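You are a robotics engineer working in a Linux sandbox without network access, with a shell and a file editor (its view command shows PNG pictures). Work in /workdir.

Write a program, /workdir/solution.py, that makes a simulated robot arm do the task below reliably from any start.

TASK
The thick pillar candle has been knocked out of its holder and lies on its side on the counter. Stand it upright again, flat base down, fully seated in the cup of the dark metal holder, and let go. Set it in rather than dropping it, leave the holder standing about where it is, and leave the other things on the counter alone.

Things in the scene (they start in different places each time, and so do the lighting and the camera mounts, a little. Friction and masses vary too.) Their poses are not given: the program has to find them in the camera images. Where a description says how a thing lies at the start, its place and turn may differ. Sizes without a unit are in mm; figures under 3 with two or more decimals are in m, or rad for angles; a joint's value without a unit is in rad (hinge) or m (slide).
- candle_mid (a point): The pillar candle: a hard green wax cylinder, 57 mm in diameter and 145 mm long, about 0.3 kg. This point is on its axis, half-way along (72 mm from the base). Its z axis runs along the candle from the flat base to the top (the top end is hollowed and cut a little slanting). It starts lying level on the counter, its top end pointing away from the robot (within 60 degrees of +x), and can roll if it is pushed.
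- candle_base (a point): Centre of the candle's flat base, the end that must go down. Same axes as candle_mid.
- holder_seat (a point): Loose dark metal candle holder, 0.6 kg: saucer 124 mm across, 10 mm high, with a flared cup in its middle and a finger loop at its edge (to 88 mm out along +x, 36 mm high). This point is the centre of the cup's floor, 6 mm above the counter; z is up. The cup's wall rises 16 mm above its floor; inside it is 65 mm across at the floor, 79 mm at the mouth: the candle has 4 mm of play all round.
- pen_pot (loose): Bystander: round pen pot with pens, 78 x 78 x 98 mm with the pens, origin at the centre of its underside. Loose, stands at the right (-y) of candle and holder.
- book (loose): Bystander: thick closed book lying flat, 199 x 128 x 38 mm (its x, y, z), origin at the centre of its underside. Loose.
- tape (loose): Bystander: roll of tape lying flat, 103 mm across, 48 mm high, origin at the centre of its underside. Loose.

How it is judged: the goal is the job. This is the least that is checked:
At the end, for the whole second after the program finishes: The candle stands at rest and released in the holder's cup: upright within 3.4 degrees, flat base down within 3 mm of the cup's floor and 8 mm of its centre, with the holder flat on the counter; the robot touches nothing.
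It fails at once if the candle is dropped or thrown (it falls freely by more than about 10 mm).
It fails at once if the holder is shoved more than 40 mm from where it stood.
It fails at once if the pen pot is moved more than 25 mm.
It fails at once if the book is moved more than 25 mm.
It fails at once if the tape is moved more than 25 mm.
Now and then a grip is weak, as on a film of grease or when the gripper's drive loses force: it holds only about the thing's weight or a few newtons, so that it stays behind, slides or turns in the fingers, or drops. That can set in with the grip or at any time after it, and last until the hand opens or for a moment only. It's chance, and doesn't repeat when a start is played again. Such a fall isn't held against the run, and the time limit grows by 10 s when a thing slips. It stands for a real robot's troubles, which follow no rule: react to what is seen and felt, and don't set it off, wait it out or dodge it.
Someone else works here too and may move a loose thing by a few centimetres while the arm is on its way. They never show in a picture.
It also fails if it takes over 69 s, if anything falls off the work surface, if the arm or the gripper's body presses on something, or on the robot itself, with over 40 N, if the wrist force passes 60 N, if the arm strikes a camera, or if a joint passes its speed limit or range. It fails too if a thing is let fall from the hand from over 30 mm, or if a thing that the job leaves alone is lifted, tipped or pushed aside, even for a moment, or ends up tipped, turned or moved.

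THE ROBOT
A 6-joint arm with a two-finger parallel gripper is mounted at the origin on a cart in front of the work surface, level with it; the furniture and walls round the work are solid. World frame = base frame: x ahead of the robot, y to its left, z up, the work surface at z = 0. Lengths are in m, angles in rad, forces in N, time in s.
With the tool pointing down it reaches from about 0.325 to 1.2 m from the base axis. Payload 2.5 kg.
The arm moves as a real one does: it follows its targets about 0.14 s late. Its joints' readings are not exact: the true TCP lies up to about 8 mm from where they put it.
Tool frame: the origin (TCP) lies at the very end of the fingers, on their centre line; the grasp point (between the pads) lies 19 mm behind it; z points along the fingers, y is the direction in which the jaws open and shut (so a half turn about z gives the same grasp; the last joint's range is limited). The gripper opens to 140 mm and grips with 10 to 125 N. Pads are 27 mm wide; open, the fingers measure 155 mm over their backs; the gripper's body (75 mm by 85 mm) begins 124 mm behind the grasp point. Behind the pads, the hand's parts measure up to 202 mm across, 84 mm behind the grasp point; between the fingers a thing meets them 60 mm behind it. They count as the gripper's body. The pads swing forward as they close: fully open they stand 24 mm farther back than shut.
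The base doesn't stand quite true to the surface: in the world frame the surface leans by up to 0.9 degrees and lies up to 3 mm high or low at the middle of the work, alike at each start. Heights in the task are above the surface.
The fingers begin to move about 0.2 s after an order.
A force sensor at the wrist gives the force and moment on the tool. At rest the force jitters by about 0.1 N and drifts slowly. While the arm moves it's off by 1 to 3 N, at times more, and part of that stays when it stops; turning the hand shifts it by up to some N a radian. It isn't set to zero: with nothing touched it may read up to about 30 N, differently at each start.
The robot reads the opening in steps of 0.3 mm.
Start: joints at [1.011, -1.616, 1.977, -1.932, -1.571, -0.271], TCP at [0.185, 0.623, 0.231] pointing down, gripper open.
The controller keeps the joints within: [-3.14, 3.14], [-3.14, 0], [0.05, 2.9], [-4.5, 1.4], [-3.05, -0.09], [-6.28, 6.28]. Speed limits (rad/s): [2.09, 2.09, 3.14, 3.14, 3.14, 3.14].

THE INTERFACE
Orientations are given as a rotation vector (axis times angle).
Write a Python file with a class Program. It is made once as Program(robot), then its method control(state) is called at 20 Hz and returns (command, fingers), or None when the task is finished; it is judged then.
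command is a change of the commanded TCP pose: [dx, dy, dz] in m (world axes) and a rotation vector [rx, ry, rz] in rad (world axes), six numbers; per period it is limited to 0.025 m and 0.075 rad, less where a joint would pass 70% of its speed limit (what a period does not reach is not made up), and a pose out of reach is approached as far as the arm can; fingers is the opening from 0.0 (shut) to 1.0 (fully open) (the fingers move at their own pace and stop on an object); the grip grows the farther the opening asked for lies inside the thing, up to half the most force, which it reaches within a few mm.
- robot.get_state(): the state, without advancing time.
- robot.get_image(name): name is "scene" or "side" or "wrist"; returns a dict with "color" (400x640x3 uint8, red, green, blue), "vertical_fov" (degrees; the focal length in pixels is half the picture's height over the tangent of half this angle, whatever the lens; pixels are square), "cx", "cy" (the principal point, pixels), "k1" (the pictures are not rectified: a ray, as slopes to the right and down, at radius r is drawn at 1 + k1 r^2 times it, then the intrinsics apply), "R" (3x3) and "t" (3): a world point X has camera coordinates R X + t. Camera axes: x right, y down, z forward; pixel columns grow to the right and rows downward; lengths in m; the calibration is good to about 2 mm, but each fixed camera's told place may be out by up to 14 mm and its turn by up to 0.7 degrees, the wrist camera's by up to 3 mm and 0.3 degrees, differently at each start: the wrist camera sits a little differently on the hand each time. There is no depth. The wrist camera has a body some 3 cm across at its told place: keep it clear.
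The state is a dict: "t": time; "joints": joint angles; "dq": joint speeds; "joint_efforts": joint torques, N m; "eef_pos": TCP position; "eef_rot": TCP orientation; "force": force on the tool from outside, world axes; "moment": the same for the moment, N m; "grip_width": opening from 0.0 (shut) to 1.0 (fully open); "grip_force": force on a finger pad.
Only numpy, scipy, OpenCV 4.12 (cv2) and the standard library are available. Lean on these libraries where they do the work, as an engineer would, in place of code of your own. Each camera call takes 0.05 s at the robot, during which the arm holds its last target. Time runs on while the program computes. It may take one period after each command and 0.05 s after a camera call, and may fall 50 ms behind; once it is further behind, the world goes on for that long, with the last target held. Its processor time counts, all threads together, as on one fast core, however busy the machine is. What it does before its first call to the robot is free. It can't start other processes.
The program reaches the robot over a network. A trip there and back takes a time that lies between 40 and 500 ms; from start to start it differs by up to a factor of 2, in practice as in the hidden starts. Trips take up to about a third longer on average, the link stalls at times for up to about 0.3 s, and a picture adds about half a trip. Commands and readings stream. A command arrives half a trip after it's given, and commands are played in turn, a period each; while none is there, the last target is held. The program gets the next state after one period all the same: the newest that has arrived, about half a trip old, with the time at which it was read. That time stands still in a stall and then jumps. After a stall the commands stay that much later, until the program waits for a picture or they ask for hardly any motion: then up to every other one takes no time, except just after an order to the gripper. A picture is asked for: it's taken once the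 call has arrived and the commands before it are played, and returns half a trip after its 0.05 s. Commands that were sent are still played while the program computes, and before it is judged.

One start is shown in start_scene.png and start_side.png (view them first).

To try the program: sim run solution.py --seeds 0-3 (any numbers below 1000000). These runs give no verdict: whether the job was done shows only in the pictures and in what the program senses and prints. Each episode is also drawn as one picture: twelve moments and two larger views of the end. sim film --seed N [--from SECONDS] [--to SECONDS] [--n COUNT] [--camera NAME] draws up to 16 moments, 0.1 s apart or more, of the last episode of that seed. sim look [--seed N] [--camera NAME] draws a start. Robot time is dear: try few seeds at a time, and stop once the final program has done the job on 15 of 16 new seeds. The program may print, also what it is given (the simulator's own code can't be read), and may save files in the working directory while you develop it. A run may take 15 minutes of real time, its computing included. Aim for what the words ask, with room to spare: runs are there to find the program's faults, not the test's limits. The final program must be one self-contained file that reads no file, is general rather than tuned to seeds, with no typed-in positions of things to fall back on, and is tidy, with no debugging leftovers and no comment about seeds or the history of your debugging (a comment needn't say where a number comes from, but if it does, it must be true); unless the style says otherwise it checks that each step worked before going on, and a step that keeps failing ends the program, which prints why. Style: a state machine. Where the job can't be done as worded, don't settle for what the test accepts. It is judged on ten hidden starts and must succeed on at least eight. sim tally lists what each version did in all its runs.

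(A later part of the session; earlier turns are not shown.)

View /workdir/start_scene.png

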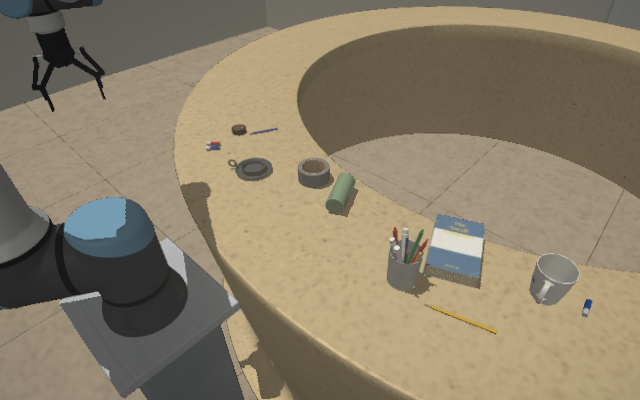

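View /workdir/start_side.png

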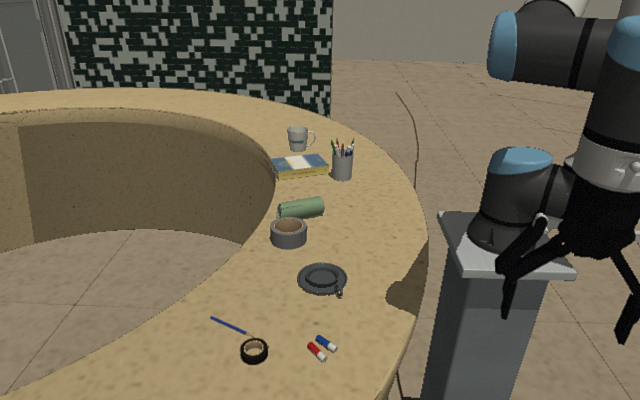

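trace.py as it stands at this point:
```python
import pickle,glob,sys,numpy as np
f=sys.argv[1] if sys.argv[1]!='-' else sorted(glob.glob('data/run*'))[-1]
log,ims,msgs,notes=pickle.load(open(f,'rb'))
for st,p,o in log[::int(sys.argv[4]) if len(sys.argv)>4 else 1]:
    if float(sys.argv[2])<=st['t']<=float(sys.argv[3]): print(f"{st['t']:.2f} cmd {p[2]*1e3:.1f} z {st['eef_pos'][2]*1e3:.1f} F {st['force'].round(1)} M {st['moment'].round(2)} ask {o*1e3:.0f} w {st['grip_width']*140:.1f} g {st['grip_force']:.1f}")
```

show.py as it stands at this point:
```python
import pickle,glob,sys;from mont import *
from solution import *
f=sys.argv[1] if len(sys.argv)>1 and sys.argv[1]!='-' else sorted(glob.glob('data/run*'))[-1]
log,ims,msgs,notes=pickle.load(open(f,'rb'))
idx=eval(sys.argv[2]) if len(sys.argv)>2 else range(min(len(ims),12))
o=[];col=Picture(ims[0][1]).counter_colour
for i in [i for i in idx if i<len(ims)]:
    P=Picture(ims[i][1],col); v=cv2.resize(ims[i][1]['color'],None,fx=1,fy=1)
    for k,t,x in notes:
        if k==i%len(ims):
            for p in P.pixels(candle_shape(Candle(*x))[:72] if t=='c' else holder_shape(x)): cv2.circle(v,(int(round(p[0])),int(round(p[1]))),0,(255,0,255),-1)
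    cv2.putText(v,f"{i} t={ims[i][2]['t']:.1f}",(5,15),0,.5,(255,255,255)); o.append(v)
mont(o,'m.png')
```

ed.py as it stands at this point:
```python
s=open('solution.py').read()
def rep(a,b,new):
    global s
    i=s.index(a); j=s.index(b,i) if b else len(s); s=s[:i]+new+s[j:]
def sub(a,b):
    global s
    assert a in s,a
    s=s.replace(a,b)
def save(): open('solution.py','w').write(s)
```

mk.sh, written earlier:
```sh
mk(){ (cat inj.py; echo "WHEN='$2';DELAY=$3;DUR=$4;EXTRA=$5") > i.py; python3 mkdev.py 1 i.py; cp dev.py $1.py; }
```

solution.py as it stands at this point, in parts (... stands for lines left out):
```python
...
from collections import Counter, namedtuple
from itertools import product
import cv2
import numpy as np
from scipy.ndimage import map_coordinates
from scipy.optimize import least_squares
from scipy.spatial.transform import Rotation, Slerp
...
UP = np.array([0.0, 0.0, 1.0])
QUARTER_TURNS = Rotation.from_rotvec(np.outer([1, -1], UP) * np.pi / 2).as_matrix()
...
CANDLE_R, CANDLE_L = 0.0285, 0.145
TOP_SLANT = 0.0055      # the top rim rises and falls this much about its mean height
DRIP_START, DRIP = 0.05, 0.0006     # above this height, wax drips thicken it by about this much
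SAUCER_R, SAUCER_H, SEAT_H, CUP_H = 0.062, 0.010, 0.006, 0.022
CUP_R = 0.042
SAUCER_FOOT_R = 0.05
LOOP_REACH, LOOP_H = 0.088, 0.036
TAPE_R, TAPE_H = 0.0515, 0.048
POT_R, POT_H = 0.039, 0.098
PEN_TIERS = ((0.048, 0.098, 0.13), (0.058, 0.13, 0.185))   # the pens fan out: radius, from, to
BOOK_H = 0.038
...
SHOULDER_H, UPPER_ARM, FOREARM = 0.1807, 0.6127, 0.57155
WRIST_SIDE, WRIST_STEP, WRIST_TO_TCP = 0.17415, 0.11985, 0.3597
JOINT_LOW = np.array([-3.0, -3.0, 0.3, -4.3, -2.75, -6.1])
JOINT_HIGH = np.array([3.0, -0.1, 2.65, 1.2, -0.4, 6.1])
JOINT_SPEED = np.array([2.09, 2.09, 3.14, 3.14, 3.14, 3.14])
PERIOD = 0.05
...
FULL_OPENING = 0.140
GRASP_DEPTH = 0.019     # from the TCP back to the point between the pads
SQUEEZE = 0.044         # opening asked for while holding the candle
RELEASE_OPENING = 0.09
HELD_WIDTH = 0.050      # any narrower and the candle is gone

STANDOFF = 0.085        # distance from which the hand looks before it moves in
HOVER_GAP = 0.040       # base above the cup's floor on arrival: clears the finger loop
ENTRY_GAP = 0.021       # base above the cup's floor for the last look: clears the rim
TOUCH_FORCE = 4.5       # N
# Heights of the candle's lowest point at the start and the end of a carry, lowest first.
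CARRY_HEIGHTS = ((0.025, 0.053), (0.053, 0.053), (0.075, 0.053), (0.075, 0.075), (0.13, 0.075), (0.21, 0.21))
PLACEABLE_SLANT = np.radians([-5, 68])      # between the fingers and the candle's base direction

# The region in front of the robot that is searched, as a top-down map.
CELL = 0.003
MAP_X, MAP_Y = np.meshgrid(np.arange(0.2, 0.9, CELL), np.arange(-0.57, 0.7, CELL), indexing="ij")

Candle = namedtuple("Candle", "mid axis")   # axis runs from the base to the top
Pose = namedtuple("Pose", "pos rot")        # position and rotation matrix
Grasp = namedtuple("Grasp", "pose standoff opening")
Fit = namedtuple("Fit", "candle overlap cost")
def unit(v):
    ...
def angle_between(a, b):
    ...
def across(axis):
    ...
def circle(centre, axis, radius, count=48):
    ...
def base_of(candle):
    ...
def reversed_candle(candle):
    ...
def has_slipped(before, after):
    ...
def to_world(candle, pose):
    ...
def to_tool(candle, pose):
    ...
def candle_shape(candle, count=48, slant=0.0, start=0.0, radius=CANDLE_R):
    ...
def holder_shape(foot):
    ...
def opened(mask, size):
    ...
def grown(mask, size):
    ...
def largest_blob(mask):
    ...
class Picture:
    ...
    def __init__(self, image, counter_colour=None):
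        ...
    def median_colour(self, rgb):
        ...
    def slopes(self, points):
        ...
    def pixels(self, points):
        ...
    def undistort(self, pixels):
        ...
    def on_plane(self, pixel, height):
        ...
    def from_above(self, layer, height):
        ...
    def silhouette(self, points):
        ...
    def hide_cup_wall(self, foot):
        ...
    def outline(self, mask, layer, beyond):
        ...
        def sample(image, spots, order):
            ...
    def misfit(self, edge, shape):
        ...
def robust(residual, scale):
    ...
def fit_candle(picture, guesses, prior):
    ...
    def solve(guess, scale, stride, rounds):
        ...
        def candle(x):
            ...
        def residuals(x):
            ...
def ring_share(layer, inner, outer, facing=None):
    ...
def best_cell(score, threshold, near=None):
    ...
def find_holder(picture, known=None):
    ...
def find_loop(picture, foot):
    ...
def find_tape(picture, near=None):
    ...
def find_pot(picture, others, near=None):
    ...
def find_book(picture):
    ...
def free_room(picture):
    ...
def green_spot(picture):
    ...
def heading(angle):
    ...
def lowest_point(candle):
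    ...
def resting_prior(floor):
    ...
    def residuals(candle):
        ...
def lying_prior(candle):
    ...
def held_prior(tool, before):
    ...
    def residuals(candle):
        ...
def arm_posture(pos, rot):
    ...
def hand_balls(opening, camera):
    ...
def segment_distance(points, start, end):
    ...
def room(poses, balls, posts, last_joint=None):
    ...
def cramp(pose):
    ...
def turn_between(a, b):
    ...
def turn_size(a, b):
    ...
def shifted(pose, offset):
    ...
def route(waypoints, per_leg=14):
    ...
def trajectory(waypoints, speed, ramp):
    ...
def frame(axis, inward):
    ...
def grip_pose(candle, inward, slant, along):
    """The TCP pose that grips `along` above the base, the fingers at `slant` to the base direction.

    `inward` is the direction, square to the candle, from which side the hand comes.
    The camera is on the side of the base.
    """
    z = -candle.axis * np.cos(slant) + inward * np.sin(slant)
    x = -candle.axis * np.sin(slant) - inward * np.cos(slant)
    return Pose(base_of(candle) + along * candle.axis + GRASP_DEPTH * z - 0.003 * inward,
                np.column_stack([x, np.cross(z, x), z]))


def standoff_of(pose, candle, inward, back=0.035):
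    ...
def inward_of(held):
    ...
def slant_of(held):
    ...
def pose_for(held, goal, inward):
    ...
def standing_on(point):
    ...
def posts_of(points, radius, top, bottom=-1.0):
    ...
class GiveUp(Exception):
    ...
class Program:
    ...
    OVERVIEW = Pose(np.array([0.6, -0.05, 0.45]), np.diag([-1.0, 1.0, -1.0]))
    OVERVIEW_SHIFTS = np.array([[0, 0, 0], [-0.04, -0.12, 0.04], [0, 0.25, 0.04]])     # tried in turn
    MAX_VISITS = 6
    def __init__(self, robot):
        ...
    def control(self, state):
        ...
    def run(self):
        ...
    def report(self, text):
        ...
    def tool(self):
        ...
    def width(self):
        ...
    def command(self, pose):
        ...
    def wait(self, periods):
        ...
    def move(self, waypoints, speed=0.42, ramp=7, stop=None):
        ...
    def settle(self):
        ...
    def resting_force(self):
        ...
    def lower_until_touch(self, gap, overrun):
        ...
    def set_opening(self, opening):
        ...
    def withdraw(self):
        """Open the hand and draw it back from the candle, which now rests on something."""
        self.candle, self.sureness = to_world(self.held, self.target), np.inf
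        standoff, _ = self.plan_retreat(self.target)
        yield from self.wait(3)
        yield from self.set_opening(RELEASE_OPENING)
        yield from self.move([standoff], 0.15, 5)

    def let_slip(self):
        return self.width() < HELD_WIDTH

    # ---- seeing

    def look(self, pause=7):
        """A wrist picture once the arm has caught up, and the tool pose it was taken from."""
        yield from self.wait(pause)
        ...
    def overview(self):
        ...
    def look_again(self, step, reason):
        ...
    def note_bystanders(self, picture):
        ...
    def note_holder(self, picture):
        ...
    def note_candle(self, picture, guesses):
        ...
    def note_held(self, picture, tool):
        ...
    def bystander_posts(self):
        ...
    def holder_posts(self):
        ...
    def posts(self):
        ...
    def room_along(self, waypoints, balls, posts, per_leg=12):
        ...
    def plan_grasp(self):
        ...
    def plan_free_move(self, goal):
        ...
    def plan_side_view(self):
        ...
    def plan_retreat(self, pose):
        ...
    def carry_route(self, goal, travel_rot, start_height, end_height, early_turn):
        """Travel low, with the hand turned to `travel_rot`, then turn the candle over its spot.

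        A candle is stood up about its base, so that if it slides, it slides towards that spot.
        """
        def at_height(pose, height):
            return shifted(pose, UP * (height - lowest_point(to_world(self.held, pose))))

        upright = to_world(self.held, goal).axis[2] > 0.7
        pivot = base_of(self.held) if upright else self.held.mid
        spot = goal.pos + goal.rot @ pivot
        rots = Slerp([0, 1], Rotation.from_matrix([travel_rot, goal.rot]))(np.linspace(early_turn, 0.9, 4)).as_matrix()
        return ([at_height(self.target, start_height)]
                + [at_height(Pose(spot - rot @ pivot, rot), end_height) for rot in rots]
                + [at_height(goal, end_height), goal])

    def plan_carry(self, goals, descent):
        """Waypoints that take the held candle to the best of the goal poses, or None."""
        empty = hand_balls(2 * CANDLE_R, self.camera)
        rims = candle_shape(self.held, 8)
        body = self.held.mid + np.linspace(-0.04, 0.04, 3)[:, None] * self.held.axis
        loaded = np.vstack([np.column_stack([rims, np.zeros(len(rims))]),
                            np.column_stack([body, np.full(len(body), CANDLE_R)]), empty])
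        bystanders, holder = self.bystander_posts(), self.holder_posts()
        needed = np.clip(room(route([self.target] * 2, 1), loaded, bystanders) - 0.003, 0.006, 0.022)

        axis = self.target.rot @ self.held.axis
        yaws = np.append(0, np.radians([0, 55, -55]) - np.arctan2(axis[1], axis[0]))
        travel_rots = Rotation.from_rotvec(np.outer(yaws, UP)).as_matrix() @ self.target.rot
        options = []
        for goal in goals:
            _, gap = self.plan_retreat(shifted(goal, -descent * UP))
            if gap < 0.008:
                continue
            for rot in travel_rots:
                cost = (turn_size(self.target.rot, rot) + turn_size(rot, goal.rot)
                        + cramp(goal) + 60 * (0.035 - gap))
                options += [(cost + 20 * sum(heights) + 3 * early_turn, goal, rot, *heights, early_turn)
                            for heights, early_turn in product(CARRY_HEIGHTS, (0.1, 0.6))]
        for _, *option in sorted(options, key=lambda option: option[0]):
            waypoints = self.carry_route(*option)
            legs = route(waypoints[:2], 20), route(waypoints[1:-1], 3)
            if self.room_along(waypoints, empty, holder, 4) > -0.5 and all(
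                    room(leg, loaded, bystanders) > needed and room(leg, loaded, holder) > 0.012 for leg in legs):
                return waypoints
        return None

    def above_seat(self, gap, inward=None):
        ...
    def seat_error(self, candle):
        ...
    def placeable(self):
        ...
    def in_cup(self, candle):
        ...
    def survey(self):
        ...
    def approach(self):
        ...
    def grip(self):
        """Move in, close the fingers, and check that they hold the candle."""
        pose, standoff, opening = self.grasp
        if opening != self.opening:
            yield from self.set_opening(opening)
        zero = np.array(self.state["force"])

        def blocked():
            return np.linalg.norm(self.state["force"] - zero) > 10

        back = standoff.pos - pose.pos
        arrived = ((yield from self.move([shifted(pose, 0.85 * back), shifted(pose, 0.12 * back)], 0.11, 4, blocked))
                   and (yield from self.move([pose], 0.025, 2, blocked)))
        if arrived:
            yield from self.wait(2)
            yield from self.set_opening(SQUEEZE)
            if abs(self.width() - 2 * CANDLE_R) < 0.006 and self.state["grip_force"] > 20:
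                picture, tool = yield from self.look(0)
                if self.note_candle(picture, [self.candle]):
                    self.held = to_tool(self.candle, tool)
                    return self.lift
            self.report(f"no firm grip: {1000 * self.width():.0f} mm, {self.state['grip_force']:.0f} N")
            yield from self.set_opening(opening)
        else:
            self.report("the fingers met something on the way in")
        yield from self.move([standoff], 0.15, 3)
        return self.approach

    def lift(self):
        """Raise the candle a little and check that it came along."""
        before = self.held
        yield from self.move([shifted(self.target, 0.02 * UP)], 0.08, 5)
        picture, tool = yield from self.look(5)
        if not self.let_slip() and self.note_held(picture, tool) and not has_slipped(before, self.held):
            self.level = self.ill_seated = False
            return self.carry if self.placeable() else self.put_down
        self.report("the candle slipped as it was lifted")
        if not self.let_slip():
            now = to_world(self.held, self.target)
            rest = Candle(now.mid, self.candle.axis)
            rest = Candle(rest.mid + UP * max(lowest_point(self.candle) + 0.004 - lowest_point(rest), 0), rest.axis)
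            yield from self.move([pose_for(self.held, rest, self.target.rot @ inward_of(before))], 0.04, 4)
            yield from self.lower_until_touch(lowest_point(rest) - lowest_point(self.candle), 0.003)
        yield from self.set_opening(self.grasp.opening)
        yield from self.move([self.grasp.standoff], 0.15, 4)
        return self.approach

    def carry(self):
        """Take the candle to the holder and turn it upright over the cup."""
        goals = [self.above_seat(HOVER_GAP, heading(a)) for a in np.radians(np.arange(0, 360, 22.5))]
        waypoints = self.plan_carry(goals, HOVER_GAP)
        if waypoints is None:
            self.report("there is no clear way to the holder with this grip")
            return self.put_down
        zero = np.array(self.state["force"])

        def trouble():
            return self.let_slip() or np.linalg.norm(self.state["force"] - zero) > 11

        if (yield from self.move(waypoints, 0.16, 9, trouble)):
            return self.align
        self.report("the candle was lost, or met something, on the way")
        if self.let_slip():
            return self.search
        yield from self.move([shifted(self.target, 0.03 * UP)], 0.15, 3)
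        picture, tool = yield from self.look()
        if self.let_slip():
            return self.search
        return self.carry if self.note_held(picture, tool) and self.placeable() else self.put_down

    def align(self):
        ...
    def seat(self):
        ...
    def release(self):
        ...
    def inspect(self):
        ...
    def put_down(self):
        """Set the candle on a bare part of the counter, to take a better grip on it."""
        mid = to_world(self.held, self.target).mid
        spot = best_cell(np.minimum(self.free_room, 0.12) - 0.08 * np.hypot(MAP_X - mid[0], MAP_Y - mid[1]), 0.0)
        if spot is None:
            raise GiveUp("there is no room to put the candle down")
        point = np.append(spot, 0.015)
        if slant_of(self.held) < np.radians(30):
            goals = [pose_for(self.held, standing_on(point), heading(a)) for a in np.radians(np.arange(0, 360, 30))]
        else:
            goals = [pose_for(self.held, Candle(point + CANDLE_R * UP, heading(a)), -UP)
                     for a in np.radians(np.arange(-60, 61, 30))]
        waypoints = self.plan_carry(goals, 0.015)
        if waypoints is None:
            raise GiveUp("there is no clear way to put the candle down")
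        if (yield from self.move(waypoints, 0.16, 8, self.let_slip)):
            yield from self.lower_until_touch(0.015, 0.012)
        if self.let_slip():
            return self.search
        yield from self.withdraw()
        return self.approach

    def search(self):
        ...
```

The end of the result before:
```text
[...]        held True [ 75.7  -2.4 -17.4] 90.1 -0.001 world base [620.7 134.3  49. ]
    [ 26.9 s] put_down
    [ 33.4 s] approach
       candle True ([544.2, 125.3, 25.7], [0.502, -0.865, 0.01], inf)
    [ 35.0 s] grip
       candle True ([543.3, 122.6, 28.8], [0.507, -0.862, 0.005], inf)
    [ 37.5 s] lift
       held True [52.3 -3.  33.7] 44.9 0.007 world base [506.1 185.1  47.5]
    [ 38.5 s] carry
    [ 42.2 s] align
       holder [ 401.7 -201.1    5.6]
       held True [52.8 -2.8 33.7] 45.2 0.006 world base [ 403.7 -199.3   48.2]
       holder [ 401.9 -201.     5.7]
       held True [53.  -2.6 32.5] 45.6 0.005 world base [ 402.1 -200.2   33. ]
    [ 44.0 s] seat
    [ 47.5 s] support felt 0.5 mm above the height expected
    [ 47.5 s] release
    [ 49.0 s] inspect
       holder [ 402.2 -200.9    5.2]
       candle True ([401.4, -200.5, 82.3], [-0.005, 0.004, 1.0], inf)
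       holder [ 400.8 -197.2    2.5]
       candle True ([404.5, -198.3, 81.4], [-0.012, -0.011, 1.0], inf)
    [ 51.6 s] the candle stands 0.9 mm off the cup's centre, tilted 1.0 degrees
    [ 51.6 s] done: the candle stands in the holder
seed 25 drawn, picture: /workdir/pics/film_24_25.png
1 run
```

```bash
cd /workdir; sim film --seed 104 --from 9.9 --to 12.9 --n 16 --camera side;  python3 trace.py data/run_1799219864670781.pkl 9.9 12 2; python3 trace.py data/run_1799219864533519.pkl 6.8 12.5 5;python3 show.py data/run_1799219864670781.pkl "[4,5,6]"
```

View /workdir/pics/film_26_104.png

```text
picture: /workdir/pics/part_1_104.png
9.95 cmd 52.8 z 45.3 F [ 1.  -5.8  2.2] M [-1.97 -1.46 -0.07] ask 44 w 55.3 g 62.5
10.05 cmd 54.8 z 47.4 F [ 0.3 -6.1  2.6] M [-1.96 -1.45 -0.06] ask 44 w 55.3 g 62.5
10.14 cmd 56.9 z 49.3 F [ 0.3 -4.2  3.7] M [-1.95 -1.46 -0.07] ask 44 w 55.3 g 62.5
10.25 cmd 58.9 z 51.5 F [ 1.  -4.4  3.7] M [-1.95 -1.43 -0.05] ask 44 w 55.3 g 62.5
10.35 cmd 61.0 z 53.6 F [ 1.9 -5.1  2.6] M [-1.92 -1.42 -0.06] ask 44 w 55.3 g 62.5
10.45 cmd 63.0 z 55.7 F [ 2.6 -5.1  5.2] M [-1.34 -1.01 -0.07] ask 44 w 61.1 g 0.0
10.55 cmd 65.1 z 57.8 F [ 2.  -1.9  6.2] M [-0.55 -1.04 -0.4 ] ask 44 w 61.4 g 1.0
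10.65 cmd 67.1 z 59.9 F [ 3.1 -2.3  6.2] M [-0.28 -1.04 -0.49] ask 44 w 61.4 g 1.5
10.74 cmd 69.1 z 61.8 F [ 1.9 -3.8  8.2] M [-0.28 -1.15 -0.55] ask 44 w 61.4 g 1.6
10.85 cmd 71.2 z 63.9 F [ 2.3 -1.5  6.7] M [ 0.19 -1.15 -0.74] ask 44 w 61.4 g 2.3
10.95 cmd 73.2 z 65.9 F [ 3.8 -2.5  8.7] M [-0.02 -1.15 -0.63] ask 44 w 61.4 g 1.9
11.04 cmd 79.2 z 68.1 F [ 7.9  2.6 17.2] M [ 2.47 -1.59 -1.88] ask 44 w 49.4 g 6.1
11.15 cmd 91.2 z 70.0 F [ 2.7 -4.   5.7] M [-0.76 -1.23 -0.44] ask 44 w 43.9 g 0.7
11.25 cmd 101.2 z 72.0 F [ 3.1 -5.9  6.2] M [-1.12 -1.16 -0.22] ask 44 w 43.9 g 0.5
11.35 cmd 103.2 z 75.8 F [ 1.3 -5.4  4.4] M [-1.42 -1.   -0.03] ask 44 w 43.9 g 0.0
11.44 cmd 103.2 z 83.5 F [ 1.4 -4.2  4.7] M [-1.28 -0.96 -0.04] ask 44 w 43.9 g 0.0
11.55 cmd 103.2 z 94.9 F [ 0.6 -4.5  5.5] M [-1.19 -0.9  -0.08] ask 44 w 43.9 g 0.0
11.65 cmd 103.2 z 101.1 F [ 0.9 -4.7  6.6] M [-1.2  -0.9  -0.07] ask 44 w 43.9 g 0.0
6.82 cmd 14.7 z 16.7 F [-1.9 -0.9  3.2] M [-1.37 -0.98 -0.  ] ask 44 w 100.1 g 0.0
7.08 cmd 14.7 z 14.7 F [-1.5 -1.6  3.7] M [-1.37 -0.96  0.02] ask 44 w 100.1 g 0.0
7.33 cmd 14.7 z 14.9 F [-2.4 -1.9  8.6] M [-0.39 -0.1   0.18] ask 44 w 55.6 g 61.8
7.86 cmd 18.7 z 14.9 F [-2.1 -1.8  8.5] M [-0.45 -0.22  0.12] ask 44 w 55.6 g 61.8
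8.12 cmd 32.7 z 17.0 F [-2.1 -0.9 -1.2] M [-2.24 -1.57  0.02] ask 44 w 55.3 g 62.4
8.36 cmd 34.7 z 29.4 F [-2.5 -1.2 -0.4] M [-2.14 -1.5   0.01] ask 44 w 55.3 g 62.4
9.06 cmd 38.1 z 34.5 F [-1.6 -1.3 -0.8] M [-2.19 -1.53  0.02] ask 44 w 53.7 g 68.7
9.31 cmd 45.6 z 36.6 F [-1.5 -1.1 -1.2] M [-2.13 -1.55 -0.01] ask 44 w 53.7 g 68.7
9.56 cmd 50.3 z 43.3 F [-2.5 -1.4 -0.8] M [-2.04 -1.6  -0.03] ask 44 w 53.7 g 68.7
9.80 cmd 53.8 z 49.0 F [-0.3 -1.9 -0.8] M [-1.95 -1.72  0.01] ask 44 w 53.7 g 68.7
10.06 cmd 57.2 z 52.7 F [ 0.5 -0.8 -0.8] M [-1.79 -1.88  0.01] ask 44 w 53.7 g 68.7
10.31 cmd 60.7 z 56.1 F [-2.7 -1.2 -0.9] M [-1.58 -2.01 -0.  ] ask 44 w 53.7 g 68.7
10.55 cmd 64.1 z 59.4 F [-2.3 -0.3 -0.2] M [-1.37 -2.12 -0.01] ask 44 w 53.7 g 68.6
10.80 cmd 67.6 z 62.9 F [-1.9 -1.3 -0.5] M [-1.16 -2.2  -0.  ] ask 44 w 53.7 g 68.6
11.06 cmd 71.1 z 66.4 F [-2.1  0.2 -1.3] M [-0.92 -2.27 -0.01] ask 44 w 53.7 g 68.6
11.31 cmd 74.5 z 69.9 F [-1.3 -1.4  0. ] M [-0.68 -2.3  -0.01] ask 44 w 53.7 g 68.6
11.56 cmd 78.1 z 73.3 F [-1.  -0.3  0.6] M [-0.44 -2.35 -0.01] ask 44 w 53.7 g 68.6
11.81 cmd 84.7 z 76.8 F [-1.3 -2.5 -0.9] M [-0.25 -2.41  0.02] ask 44 w 55.9 g 12.3
12.05 cmd 95.3 z 81.9 F [-2.  -1.7 -0.8] M [-0.09 -2.33  0.06] ask 44 w 55.9 g 12.0
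12.30 cmd 105.0 z 91.6 F [-2.8 -1.9  0.1] M [ 0.19 -1.78  0.05] ask 44 w 55.9 g 11.9
```

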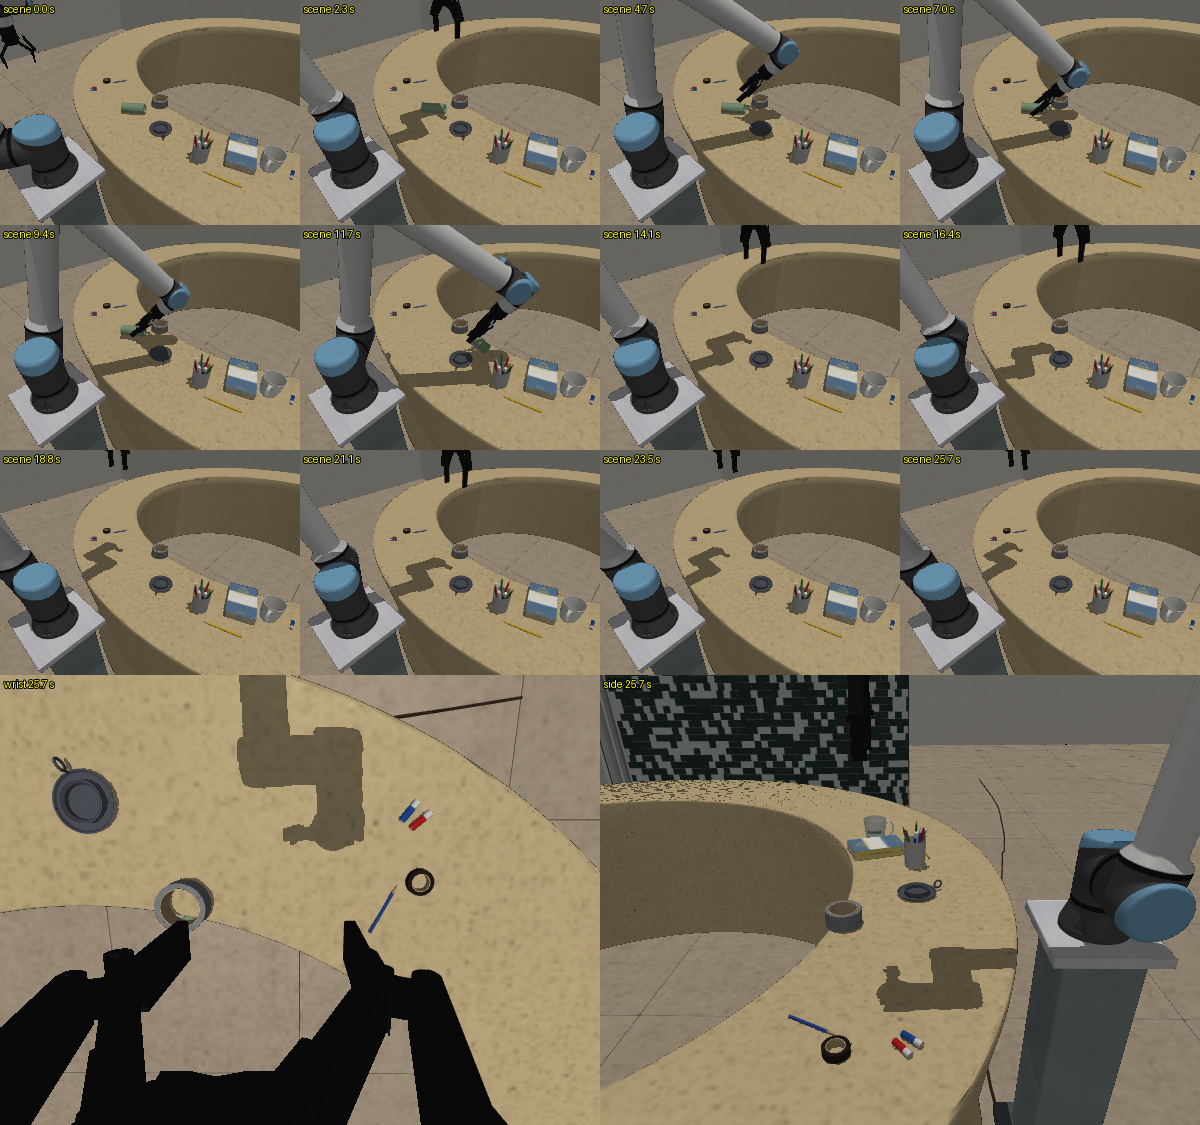

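```bash
cd /workdir; export OMP_NUM_THREADS=1; python3 - <<'E'
from ed import *
rep("        zero = np.array(self.state[\"force\"])\n\n        def trouble","    def align",'''        if (yield from self.move(waypoints, CARRY_SPEED, 9, self.grip_watch())):
            return self.align
        self.report("the grip changed, or the candle met something, on the way")
        picture, tool = yield from self.look()
        if self.let_slip():
            return self.search
        before = self.held
        if not self.note_held(picture, tool) or not self.placeable():
            return self.put_down
        still_level = to_world(self.held, tool).axis[2] < 0.5
        return self.put_down if still_level and (has_slipped(before, self.held) or not self.firm()) else self.carry

''')
sub('''    def let_slip(self):
        return self.width() < HELD_WIDTH
''','''    # ---- feeling

    def let_slip(self):
        return self.width() < HELD_WIDTH

    def firm(self):
        return abs(self.width() - 2 * CANDLE_R) < 0.006 and self.state["grip_force"] > FIRM_GRIP

    def grip_watch(self):
        """A test for whether the grip has changed, or the load has met something, since now."""
        force, grip, width = np.array(self.state["force"]), self.state["grip_force"], self.width()
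        return lambda: (abs(self.width() - width) > 0.002 or self.state["grip_force"] < 0.5 * grip - 2
                        or np.linalg.norm(self.state["force"] - force) > 9)
''')
sub('if abs(self.width() - 2 * CANDLE_R) < 0.006 and self.state["grip_force"] > 20:','if self.firm():')
sub("if not self.let_slip() and self.note_held(picture, tool) and not has_slipped(before, self.held):","seen = not self.let_slip() and self.note_held(picture, tool)\n        if seen and self.firm() and not has_slipped(before, self.held):")
sub("TOUCH_FORCE = 4.5       # N\n","TOUCH_FORCE, FIRM_GRIP = 4.5, 25.0      # N\nCARRY_SPEED = 0.14      # m/s: slow, so that a candle that gets away doesn't roll far\n")
sub("self.move(waypoints, 0.16, 8, self.let_slip)","self.move(waypoints, CARRY_SPEED, 8, self.let_slip)")
sub("CARRY_HEIGHTS = ((0.025, 0.053), (0.053, 0.053), (0.075, 0.053), (0.075, 0.075), (0.13, 0.075), (0.21, 0.21))","CARRY_HEIGHTS = ((0.025, 0.025), (0.025, 0.053), (0.053, 0.053), (0.075, 0.025), (0.075, 0.053),\n                 (0.075, 0.075), (0.13, 0.075), (0.21, 0.21))")
sub("product(CARRY_HEIGHTS, (0.1, 0.6))]","product(CARRY_HEIGHTS, (0.1, 0.6)) if heights[1] > descent]")
sub("z - 0.003 * inward","z - 0.0015 * inward")
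sub('''        return ([at_height(self.target, start_height)]
''','''        start_height = max(start_height, lowest_point(to_world(self.held, self.target)))
        return ([at_height(self.target, start_height)]
''')
sub('''        if not self.note_held(picture, tool) or not self.placeable():
            return self.put_down
        still''','''        if not self.note_held(picture, tool) or not self.placeable():
            return self.put_down
        still''')
save()
E
cat > inj2.py <<'E'
Dev=Program
class Program(Dev):
    t0=None; over=False; n=0
    def report(s,t):
        super().report(t)
        if t==WHEN and s.t0 is None: s.t0=s.state['t']+DELAY; s.ask=s.width()+.0016
    def control(s,st):
        c=super().control(st)
        if c and s.t0 and not s.over and st['t']>s.t0:
            s.n+=1
            if s.n==1: print('INJECT',st['t'])
            if st['grip_force']>G: s.ask+=.00007
            if s.opening>0.06: s.over=True
            elif st['grip_force']<.2 and s.n>20: s.over=True; print('LOST',st['t'])
            else: return c[0],s.ask/0.14
        return c
E
mk2(){ (cat inj2.py; echo "WHEN='$2';DELAY=$3;G=$4") > i.py; python3 mkdev.py 1 i.py; cp dev.py $1.py; }
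. ./mk.sh; mk fc carry 0.9 6 0.005; mk2 fb carry 0.2 4; mk2 fd align 0 1.5; mk fe carry 3.0 10 0.006
sim run fb.py --seeds 101 > o1 & sim run fc.py --seeds 104 > o2 & sim run fd.py --seeds 15 > o3 & sim run fe.py --seeds 25 > o4; wait; cat o1 o2 o3 o4 | grep -v -E "^ +(holder|data)"
```

```text
seed 101: stopped at 11.33 s: the force at the wrist passed 60 N (11.33 s, 0.81 s of it while the program computed)
  peaks (forces smoothed over 0.04 s; joint_speed as a share of its limit): {'wrist_N': 66.07, 'joint_speed': 0.54}
  printed:
    [  0.0 s] survey
       candle True ([537.2, -8.1, 27.1], [0.813, 0.583, 0.0], inf)
    [  3.1 s] approach
       candle True ([535.2, -6.9, 25.0], [0.809, 0.587, 0.002], 81.3)
    [  5.1 s] grip
       candle True ([536.7, -6.3, 27.8], [0.809, 0.588, 0.001], 81.3)
    [  7.8 s] lift
       held True [53.2 -0.6 33.4] 44.7 0.003 world base [477.8 -49.1  46.7]
    [  8.9 s] carry
    INJECT 9.1
    [  9.5 s] the grip changed, or the candle met something, on the way
       held False [53.2 -0.6 33.4] 44.7 0.003 world base [475.5 -33.8  79.2]
    [ 10.2 s] put_down
    LOST 10.85
seed 101 drawn, picture: /workdir/pics/film_27_101.png
1 run
seed 104: ran (34.48 s, 1.42 s of it while the program computed)
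  peaks (forces smoothed over 0.04 s; joint_speed as a share of its limit): {'wrist_N': 13.74, 'joint_speed': 0.54}
  printed:
    [  0.0 s] survey
       candle True ([528.5, 45.6, 27.9], [0.578, -0.816, 0.0], inf)
    [  3.1 s] approach
       candle True ([525.9, 47.4, 25.0], [0.582, -0.813, 0.001], 57.8)
    [  5.2 s] grip
       candle True ([526.1, 45.4, 27.9], [0.579, -0.815, 0.0], 57.8)
    [  8.0 s] lift
       held True [53.2 -0.9 33.1] 44.7 -0.003 world base [483.8 104.6  47. ]
    [  9.1 s] carry
    INJECT 10.075
    [ 10.5 s] the grip changed, or the candle met something, on the way
    [ 11.1 s] search
       candle True ([530.3, -79.9, 27.4], [0.689, -0.725, 0.001], 7.5)
    [ 13.7 s] approach
       candle True ([529.3, -77.9, 25.8], [0.693, -0.721, 0.004], 20.8)
    [ 15.8 s] grip
       candle True ([529.6, -79.3, 27.9], [0.699, -0.715, 0.004], 21.9)
    [ 18.5 s] lift
       held True [36.1 -1.6 17.3] 44.8 0.009 world base [478.5 -27.2  46.6]
    [ 19.7 s] carry
    [ 22.7 s] align
       held True [36.5 -1.5 15.9] 45.0 0.01 world base [ 511.5 -180.9   47.2]
       held True [36.5 -1.4 15.2] 45.1 0.009 world base [ 511.4 -180.6   32.2]
    [ 24.6 s] seat
    [ 28.6 s] support felt 0.6 mm above the height expected
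    [ 28.6 s] release
    [ 30.2 s] inspect
       candle True ([511.6, -182.4, 83.6], [-0.005, -0.0, 1.0], inf)
       candle True ([506.4, -180.0, 79.5], [-0.002, -0.011, 1.0], inf)
    [ 33.0 s] the candle stands 0.8 mm off the cup's centre, tilted 0.8 degrees
    [ 33.0 s] done: the candle stands in the holder
seed 104 drawn, picture: /workdir/pics/film_29_104.png
1 run
seed 15: ran (21.71 s, 0.91 s of it while the program computed)
  peaks (forces smoothed over 0.04 s; joint_speed as a share of its limit): {'wrist_N': 14.29, 'joint_speed': 0.54}
  printed:
    [  0.0 s] survey
       candle True ([581.9, 85.5, 26.7], [0.564, -0.826, 0.0], inf)
    [  3.0 s] approach
       candle True ([575.1, 89.3, 25.5], [0.572, -0.82, 0.002], 56.4)
    [  5.0 s] grip
       candle True ([572.9, 87.0, 28.9], [0.565, -0.825, 0.001], 56.4)
    [  7.7 s] lift
       held True [54.3 -2.6 32.9] 44.7 -0.009 world base [531.9 146.6  48.4]
    [  8.7 s] carry
    [ 13.8 s] align
    INJECT 13.8583
       held True [54.8 -2.5 32.4] 44.8 -0.008 world base [ 504.7 -304.2   39.7]
       held True [67.2 -2.1 48.1] 44.7 -0.011 world base [ 500.3 -298.6   11.6]
    [ 15.5 s] the candle has slipped in the fingers
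    [ 15.5 s] seat
    LOST 15.7083
    [ 16.1 s] support felt 1.3 mm above the height expected
    [ 16.1 s] release
    [ 17.6 s] inspect
       candle True ([499.7, -300.1, 82.7], [-0.007, 0.005, 1.0], inf)
       candle True ([501.3, -295.4, 81.0], [-0.004, -0.013, 1.0], inf)
    [ 20.3 s] the candle stands 2.8 mm off the cup's centre, tilted 0.9 degrees
    [ 20.3 s] done: the candle stands in the holder
seed 15 drawn, picture: /workdir/pics/film_30_15.png
1 run
seed 25: ran (16.55 s, 0.79 s of it while the program computed)
  peaks (forces smoothed over 0.04 s; joint_speed as a share of its limit): {'wrist_N': 9.53, 'joint_speed': 0.54}
  printed:
    [  0.0 s] survey
       candle True ([542.4, 118.5, 26.8], [0.833, -0.553, 0.0], inf)
    [  2.9 s] approach
       candle True ([539.2, 121.8, 25.4], [0.837, -0.547, 0.001], 83.3)
    [  4.9 s] grip
       candle True ([539.3, 118.9, 28.3], [0.839, -0.544, 0.001], 83.3)
    [  7.5 s] lift
       held True [53.3 -2.9 32.8] 44.8 0.006 world base [478.3 158.2  47.6]
    [  8.6 s] carry
    INJECT 11.6
    [ 11.9 s] the grip changed, or the candle met something, on the way
    [ 12.5 s] search
       candle True ([425.3, -296.9, 31.5], [0.631, -0.776, -0.006], 1.6)
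    [ 14.8 s] approach
    [ 14.8 s] giving up: there is no room to grip the candle
seed 25 drawn, picture: /workdir/pics/film_28_25.png
1 run
```

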